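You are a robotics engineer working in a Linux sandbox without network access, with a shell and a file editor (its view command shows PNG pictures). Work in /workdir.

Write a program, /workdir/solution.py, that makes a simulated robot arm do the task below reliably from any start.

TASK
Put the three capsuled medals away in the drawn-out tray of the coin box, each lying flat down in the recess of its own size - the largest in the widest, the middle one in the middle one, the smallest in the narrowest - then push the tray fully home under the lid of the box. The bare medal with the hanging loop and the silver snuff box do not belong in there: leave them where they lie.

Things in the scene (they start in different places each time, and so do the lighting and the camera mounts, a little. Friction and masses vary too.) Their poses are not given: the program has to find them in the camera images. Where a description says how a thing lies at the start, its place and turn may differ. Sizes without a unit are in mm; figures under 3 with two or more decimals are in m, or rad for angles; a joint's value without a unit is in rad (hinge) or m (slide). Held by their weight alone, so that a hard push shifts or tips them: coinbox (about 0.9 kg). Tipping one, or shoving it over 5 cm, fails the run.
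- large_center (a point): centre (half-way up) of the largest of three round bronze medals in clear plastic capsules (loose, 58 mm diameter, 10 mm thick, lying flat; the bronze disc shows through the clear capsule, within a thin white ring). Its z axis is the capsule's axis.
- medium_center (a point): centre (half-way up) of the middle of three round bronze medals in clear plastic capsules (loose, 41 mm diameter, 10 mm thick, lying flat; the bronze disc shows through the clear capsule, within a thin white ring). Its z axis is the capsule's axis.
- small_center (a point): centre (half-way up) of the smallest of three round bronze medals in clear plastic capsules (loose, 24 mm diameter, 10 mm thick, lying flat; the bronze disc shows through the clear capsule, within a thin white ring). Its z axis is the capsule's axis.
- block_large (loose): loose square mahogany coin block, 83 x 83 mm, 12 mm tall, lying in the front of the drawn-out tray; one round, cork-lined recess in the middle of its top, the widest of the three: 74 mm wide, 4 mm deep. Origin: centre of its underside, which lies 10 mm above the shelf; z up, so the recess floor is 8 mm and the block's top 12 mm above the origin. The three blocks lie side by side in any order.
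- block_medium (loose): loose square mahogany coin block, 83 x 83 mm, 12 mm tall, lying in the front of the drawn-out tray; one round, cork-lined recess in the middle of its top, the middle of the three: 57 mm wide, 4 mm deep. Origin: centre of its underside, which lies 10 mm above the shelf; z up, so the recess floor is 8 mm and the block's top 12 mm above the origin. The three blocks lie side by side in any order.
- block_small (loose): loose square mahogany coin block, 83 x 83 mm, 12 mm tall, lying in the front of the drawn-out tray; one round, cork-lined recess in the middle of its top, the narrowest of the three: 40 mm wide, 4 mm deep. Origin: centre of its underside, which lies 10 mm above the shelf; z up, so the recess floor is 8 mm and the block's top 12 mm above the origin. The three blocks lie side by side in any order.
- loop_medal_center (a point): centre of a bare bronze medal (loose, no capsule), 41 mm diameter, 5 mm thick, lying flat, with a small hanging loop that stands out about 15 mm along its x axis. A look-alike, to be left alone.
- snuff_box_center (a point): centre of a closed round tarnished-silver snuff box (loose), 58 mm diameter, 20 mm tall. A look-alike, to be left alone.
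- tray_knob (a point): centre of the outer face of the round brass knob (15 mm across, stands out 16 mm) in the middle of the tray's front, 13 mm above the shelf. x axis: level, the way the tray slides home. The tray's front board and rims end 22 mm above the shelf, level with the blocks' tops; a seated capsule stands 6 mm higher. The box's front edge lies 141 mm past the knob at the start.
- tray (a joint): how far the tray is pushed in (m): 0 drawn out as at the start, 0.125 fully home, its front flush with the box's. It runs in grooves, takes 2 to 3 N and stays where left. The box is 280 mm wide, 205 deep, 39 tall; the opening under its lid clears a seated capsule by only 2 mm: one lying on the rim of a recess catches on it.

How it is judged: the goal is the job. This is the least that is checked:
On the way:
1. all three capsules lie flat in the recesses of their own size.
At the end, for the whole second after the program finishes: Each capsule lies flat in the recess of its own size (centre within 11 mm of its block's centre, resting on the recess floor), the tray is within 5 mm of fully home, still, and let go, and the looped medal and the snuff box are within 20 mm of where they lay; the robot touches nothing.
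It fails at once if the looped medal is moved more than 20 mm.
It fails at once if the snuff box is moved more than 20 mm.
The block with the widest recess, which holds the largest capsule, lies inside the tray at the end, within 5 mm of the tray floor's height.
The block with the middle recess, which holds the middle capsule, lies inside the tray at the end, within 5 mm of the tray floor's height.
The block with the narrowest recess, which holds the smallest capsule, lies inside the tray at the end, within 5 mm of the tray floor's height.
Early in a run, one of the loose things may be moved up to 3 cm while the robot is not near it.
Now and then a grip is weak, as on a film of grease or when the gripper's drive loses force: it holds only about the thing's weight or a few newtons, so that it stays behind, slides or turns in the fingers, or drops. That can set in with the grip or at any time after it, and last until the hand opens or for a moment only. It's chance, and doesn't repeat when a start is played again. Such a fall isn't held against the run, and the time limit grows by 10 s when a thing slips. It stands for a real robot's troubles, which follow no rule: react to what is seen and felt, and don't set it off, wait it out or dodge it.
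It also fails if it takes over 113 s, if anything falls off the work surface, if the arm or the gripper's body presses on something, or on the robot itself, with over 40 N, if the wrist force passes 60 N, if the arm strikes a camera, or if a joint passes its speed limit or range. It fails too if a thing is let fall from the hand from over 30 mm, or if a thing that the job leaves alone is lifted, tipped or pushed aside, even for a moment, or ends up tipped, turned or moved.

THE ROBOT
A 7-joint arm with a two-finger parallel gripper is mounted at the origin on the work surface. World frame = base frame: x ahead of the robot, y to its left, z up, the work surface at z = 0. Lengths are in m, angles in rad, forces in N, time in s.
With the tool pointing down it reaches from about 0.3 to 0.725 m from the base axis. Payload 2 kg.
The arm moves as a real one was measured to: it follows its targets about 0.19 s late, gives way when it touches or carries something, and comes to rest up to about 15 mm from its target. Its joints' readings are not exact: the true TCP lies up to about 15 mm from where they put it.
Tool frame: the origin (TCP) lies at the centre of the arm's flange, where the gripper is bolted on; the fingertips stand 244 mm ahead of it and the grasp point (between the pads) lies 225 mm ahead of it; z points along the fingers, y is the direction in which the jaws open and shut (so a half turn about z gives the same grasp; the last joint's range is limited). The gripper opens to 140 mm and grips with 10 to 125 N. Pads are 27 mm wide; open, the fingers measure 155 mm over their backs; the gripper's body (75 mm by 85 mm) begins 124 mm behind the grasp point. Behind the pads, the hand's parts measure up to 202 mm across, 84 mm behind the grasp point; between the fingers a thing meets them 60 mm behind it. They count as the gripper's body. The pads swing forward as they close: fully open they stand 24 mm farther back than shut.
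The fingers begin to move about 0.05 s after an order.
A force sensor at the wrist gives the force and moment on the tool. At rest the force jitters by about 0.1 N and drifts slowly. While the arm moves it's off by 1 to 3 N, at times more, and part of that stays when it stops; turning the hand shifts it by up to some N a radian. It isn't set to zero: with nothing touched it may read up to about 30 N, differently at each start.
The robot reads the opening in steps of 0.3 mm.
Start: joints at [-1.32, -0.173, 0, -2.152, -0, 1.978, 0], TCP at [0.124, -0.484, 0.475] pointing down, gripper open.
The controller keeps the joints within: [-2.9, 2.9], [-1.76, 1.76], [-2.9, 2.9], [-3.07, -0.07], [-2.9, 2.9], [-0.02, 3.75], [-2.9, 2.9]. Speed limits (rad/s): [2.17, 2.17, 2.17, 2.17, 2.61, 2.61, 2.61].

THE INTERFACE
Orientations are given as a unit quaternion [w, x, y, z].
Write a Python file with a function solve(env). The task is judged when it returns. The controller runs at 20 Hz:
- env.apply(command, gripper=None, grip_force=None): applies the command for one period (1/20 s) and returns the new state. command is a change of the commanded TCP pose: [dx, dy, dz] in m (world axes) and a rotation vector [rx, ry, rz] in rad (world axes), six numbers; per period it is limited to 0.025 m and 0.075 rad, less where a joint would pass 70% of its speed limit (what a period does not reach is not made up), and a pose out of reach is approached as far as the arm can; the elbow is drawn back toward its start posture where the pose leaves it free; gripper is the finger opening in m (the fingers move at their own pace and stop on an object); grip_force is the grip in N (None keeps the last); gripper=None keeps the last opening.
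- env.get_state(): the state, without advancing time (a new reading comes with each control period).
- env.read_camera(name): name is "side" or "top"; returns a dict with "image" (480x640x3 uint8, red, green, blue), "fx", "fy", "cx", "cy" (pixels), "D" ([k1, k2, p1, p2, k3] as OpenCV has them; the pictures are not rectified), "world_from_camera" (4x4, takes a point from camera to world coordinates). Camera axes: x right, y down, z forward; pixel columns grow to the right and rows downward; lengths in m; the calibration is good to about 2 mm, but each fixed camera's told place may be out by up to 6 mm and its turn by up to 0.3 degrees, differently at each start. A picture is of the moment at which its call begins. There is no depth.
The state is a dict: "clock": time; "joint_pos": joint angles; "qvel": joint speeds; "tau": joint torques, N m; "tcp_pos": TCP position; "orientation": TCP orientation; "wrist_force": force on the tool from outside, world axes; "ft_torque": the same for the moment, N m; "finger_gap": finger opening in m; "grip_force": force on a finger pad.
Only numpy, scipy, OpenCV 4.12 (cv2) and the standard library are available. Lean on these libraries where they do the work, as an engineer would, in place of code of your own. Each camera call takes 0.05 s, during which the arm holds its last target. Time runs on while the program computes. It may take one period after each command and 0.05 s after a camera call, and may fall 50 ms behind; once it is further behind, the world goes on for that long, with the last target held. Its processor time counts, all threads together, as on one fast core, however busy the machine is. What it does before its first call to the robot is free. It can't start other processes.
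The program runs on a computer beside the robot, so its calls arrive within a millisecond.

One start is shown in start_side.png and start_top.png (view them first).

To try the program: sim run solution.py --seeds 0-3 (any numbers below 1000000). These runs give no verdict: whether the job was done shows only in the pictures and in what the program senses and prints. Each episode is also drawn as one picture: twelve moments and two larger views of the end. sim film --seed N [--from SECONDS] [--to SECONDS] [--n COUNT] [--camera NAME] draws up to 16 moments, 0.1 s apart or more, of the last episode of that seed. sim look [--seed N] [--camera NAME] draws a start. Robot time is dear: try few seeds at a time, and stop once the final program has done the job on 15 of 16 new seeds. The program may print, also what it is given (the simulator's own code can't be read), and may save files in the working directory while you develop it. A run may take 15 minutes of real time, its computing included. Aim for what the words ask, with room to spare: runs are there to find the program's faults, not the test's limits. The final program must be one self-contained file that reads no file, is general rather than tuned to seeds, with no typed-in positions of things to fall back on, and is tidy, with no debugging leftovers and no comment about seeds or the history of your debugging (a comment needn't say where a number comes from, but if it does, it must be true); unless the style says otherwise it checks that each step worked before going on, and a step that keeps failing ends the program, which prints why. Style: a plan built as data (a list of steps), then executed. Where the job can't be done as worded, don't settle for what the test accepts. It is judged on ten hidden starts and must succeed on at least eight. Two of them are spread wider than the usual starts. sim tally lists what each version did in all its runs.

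```bash
cd /workdir; ls -la; sim --help; nproc; python3 -V
```

View /workdir/start_side.png

View /workdir/start_top.png

```text
total 888
drwxr-xr-x  3 agent agent   4096 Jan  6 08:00 .
drwxr-xr-x 23 root  root    4096 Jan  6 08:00 ..
drwxr-xr-x  2 agent agent   4096 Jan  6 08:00 pics
-rw-r--r--  1 agent agent 473198 Jan  1  1970 start_side.png
-rw-r--r--  1 agent agent 418248 Jan  1  1970 start_top.png
usage: sim [-h] {run,look,film,tally} ...

positional arguments:
  {run,look,film,tally}

options:
  -h, --help            show this help message and exit
4
Python 3.13.15
```

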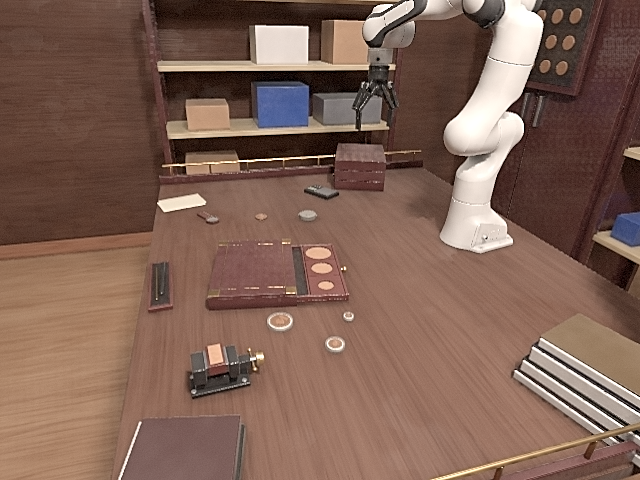

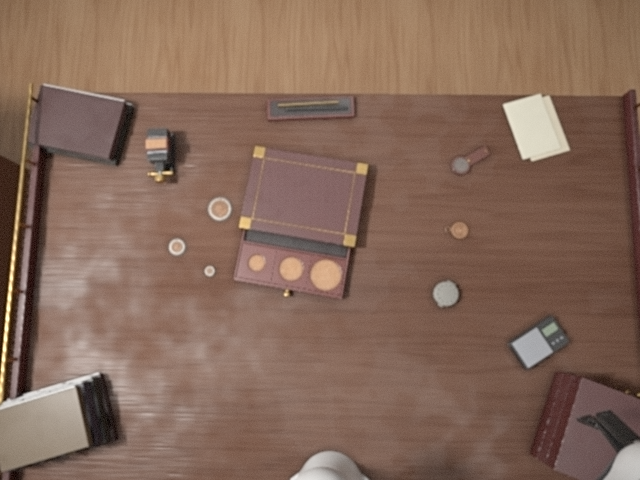

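```bash
cd /workdir; for c in run look film tally; do sim $c --help; done; ls pics; sim tally; for s in 1 2 3 4 5 6; do sim look --seed $s --camera top; done
```

```text
usage: sim run [-h] [--seeds SEEDS] [--film] program

positional arguments:
  program

options:
  -h, --help     show this help message and exit
  --seeds SEEDS
  --film
usage: sim look [-h] [--seed SEED] [--camera CAMERA]

options:
  -h, --help       show this help message and exit
  --seed SEED
  --camera CAMERA
usage: sim film [-h] [--seed SEED] [--from START] [--to STOP] [--n N]
                [--camera CAMERA]

options:
  -h, --help       show this help message and exit
  --seed SEED
  --from START
  --to STOP
  --n N
  --camera CAMERA
usage: sim tally [-h] [program]

positional arguments:
  program

options:
  -h, --help  show this help message and exit
no runs yet
picture: /workdir/pics/look_1.png
picture: /workdir/pics/look_2.png
picture: /workdir/pics/look_3.png
picture: /workdir/pics/look_4.png
picture: /workdir/pics/look_5.png
picture: /workdir/pics/look_6.png
```

```bash
cd /workdir; python3 -c "
import cv2,numpy as np
I=[cv2.imread(f'pics/look_{s}.png') for s in range(1,7)]
print(I[0].shape)
cv2.imwrite('m.png',np.vstack([np.hstack(I[i:i+2]) for i in (0,2,4)]))"
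```

View /workdir/m.png

```text
(480, 640, 3)
```

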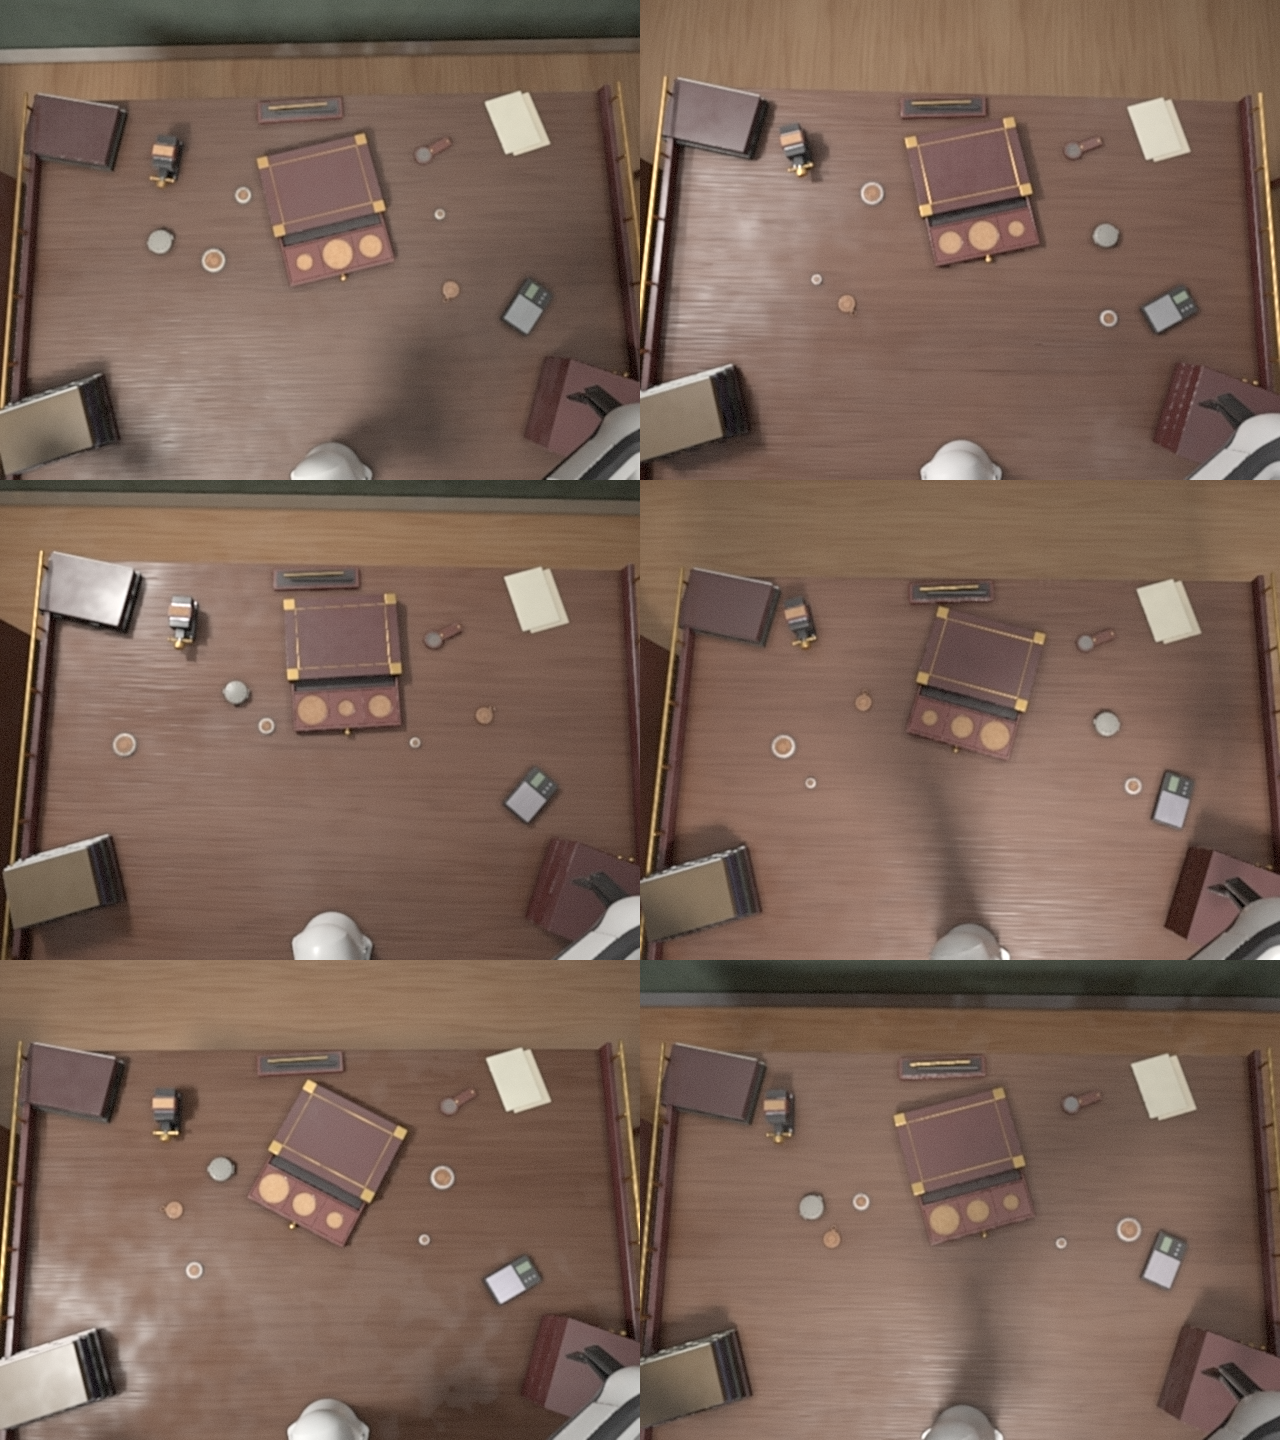

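```bash
cd /workdir; mkdir -p d; cat > ex1.py <<'E'
import numpy as np, cv2, pickle
from scipy.spatial.transform import Rotation as R
def solve(env):
    np.set_printoptions(precision=4,suppress=True)
    s=env.get_state(); print(s)
    log=[];shots=[]
    def snap(tag):
        d={n:env.read_camera(n) for n in('top','side')}
        d['s']=env.get_state(); d['tag']=tag; d['cmd']=P.copy(); shots.append(d)
        print(tag,P,d['s']['tcp_pos']-P,d['s']['wrist_force'],d['s']['finger_gap'],(rot(d['s'])*Q.inv()).as_rotvec())
    def rot(s): return R.from_quat(np.roll(s['orientation'],-1))
    P=np.array(s['tcp_pos']);Q=rot(s)
    snap('start');snap('start')
    for n in('top','side'):
        print({k:v for k,v in shots[0][n].items() if k!='image'})
    def go(p,yaw,g=None,v=0.3,w=12):
        nonlocal P,Q
        q=R.from_euler('z',yaw)*R.from_euler('x',np.pi)
        dp=np.array(p)-P;dr=(q*Q.inv()).as_rotvec()
        n=int(max(np.linalg.norm(dp)/v*20,np.linalg.norm(dr)/0.9*20,3)*1.5)
        u=np.diff((1-np.cos(np.linspace(0,np.pi,n+1)))/2)
        for k in list(u)+[0]*w:
            s=env.apply(np.r_[dp*k,dr*k],gripper=g);P=P+dp*k;log.append((P.copy(),s))
        Q=q
    print(Q.as_matrix())
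    go([.35,-.3,.40],-1.0);snap('a')
    go([.42,0,.32],0,0.08);snap('b')
    go([.42,0,.30],0,0.0,w=25);snap('c')
    go([.42,0,.30],-np.pi/2,0.06);snap('d')
    go([.42,0.3,.30],-np.pi/2,0.06);snap('e')
    go([.42,0.3,.30],0,0.06);snap('f')
    go([.42,-0.3,.30],0,0.06);snap('g')
    go([.42,-0.3,.30],-np.pi/2,0.06);snap('h')
    go([.33,0,.29],-np.pi/2,0.0);snap('i')
    f0=env.get_state()['wrist_force']
    for i in range(120):
        s=env.apply([0,0,-.001,0,0,0]);P=P+[0,0,-.001];log.append((P.copy(),s))
        f=s['wrist_force']-f0
        if i%4==0 or f[2]>2:print(P[2],s['tcp_pos'],f)
        if f[2]>15:break
    snap('touch')
    go([.33,0,.29],-np.pi/2,0.0)
    pickle.dump((log,shots),open('d/ex1.pkl','wb'))
E
time sim run ex1.py --seeds 1
```

```text
seed 1: ran (29.15 s)
  peaks (forces smoothed over 0.04 s; joint_speed as a share of its limit): {'wrist_N': 12.91, 'joint_speed': 0.36}
  printed:
    {'clock': 0.0, 'joint_pos': array([-1.32  , -0.1743,  0.0003, -2.151 ,  0.    ,  1.9786, -0.    ]), 'qvel': array([-0.002 , -0.0006,  0.0024,  0.0016,  0.0009,  0.002 ,  0.0015]), 'tau': array([ -0.0498, -25.1714,  -0.2118,  23.6995,   0.6736,   2.4845,
            -0.0348]), 'tcp_pos': array([ 0.1242, -0.4844,  0.4759]), 'orientation': array([ 0.0006,  0.7901, -0.613 ,  0.0007]), 'wrist_force': array([  2.0739, -13.3365,  -6.0346]), 'ft_torque': array([ 0.0312, -0.0217,  0.0431]), 'grip_force': 0.0, 'finger_gap': 0.139988}
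    start [ 0.1242 -0.4844  0.4759] [-0. -0. -0.] [  2.2697 -13.3725  -5.9449] 0.139988 [ 0. -0. -0.]
    start [ 0.1242 -0.4844  0.4759] [ 0.  0. -0.] [  1.9836 -13.3538  -6.2156] 0.139988 [ 0. -0. -0.]
    {'fx': 488.7417015734624, 'fy': 488.7417015734624, 'cx': 318.4452221476214, 'cy': 255.86733467567598, 'D': array([-0.0075,  0.    ,  0.    ,  0.    ,  0.    ]), 'world_from_camera': array([[-0.02  , -0.9882,  0.1516,  0.3283],
           [-0.9998,  0.0203,  0.0008,  0.027 ],
           [-0.0039, -0.1516, -0.9884,  1.2103],
           [ 0.    ,  0.    ,  0.    ,  1.    ]])}
    {'fx': 415.7517246960003, 'fy': 415.7517246960003, 'cx': 314.6043032823164, 'cy': 245.0921417729979, 'D': array([-0.0047,  0.    ,  0.    ,  0.    ,  0.    ]), 'world_from_camera': array([[-0.965 ,  0.1397, -0.2218,  0.7646],
           [ 0.2613,  0.448 , -0.855 ,  1.0126],
           [-0.0201, -0.8831, -0.4688,  0.5824],
           [ 0.    ,  0.    ,  0.    ,  1.    ]])}
    [[ 0.2484 -0.9687  0.0004]
     [-0.9687 -0.2484 -0.0018]
     [ 0.0019  0.     -1.    ]]
    a [ 0.35 -0.3   0.4 ] [-0.0007 -0.0004  0.0031] [  2.5371 -12.7281  -5.8525] 0.139988 [0.005  0.0116 0.0149]
    b [0.42 0.   0.32] [-0.0015 -0.0004  0.0017] [  2.8581 -10.5064  -5.9439] 0.07994799999999999 [ 0.0055  0.0098 -0.015 ]
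    c [ 0.42 -0.    0.3 ] [ 0.0008 -0.0017  0.0017] [  2.5573 -10.6855  -5.9773] 0.0 [0.0121 0.0113 0.0071]
    d [0.42 0.   0.3 ] [ 0.0008 -0.0017  0.0021] [  1.8623 -13.2985  -5.9804] 0.060039999999999996 [0.013  0.0107 0.0076]
    e [0.42 0.3  0.3 ] [-0.0009 -0.0041 -0.0015] [  1.8952 -13.5992  -6.2892] 0.060039999999999996 [ 0.0188 -0.0078  0.0048]
    f [0.42 0.3  0.3 ] [-0.0009 -0.0026 -0.0017] [  2.776  -10.9459  -6.0304] 0.060039999999999996 [ 0.0086 -0.0153 -0.0114]
    g [ 0.42 -0.3   0.3 ] [-0.001   0.0033 -0.0007] [  2.9005 -10.926   -6.1756] 0.060039999999999996 [-0.0191 -0.0107 -0.0025]
    h [ 0.42 -0.3   0.3 ] [-0.0014  0.0021 -0.0018] [  1.8475 -13.2632  -5.8523] 0.060039999999999996 [-0.0066 -0.0175  0.015 ]
    i [ 0.33 -0.    0.29] [ 0.0056 -0.0019 -0.0021] [  1.9709 -13.5997  -5.8343] 0.0 [-0.0016  0.024   0.0191]
    0.2889999999999999 [ 0.3356 -0.0019  0.2879] [ 0.2089  0.1058 -0.3867]
    0.2849999999999999 [ 0.3353 -0.002   0.2875] [-0.0805  0.1565 -0.4325]
    0.2809999999999999 [ 0.3337 -0.0024  0.2856] [ 0.0371  0.4829 -0.4816]
    0.2769999999999999 [ 0.3322 -0.0028  0.2832] [ 0.4264 -0.0885 -0.2976]
    0.2729999999999999 [ 0.3317 -0.003   0.2796] [0.2138 0.2765 0.0743]
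    0.2689999999999999 [ 0.3317 -0.0031  0.2756] [-0.244   0.2492  0.055 ]
    0.2649999999999999 [ 0.3318 -0.003   0.2715] [-0.0392  0.2718 -0.1756]
    0.2609999999999999 [ 0.3318 -0.0028  0.2675] [-0.2479  0.3528 -0.2576]
    0.2569999999999999 [ 0.3318 -0.0025  0.2634] [-0.1036  0.2826  0.1157]
    0.2529999999999999 [ 0.3318 -0.0023  0.2594] [ 0.0348  0.5489 -0.5111]
    0.2489999999999999 [ 0.3319 -0.002   0.2554] [-0.1359  0.0604 -0.604 ]
    0.24499999999999988 [ 0.3319 -0.0017  0.2514] [-0.165   0.4512 -0.5584]
    0.24099999999999988 [ 0.3319 -0.0013  0.2474] [-0.6079 -0.3251  0.1988]
    0.23899999999999988 [ 0.332  -0.0012  0.2458] [-6.3447 -0.1081 16.0759]
    touch [ 0.33  -0.     0.239] [ 0.002  -0.0012  0.0068] [ -2.7551 -13.9194   6.0489] -0.0 [0.003  0.0103 0.0152]
seed 1 drawn, picture: /workdir/pics/film_1_1.png
1 run

real	0m31.721s
user	0m0.042s
sys	0m0.008s
```

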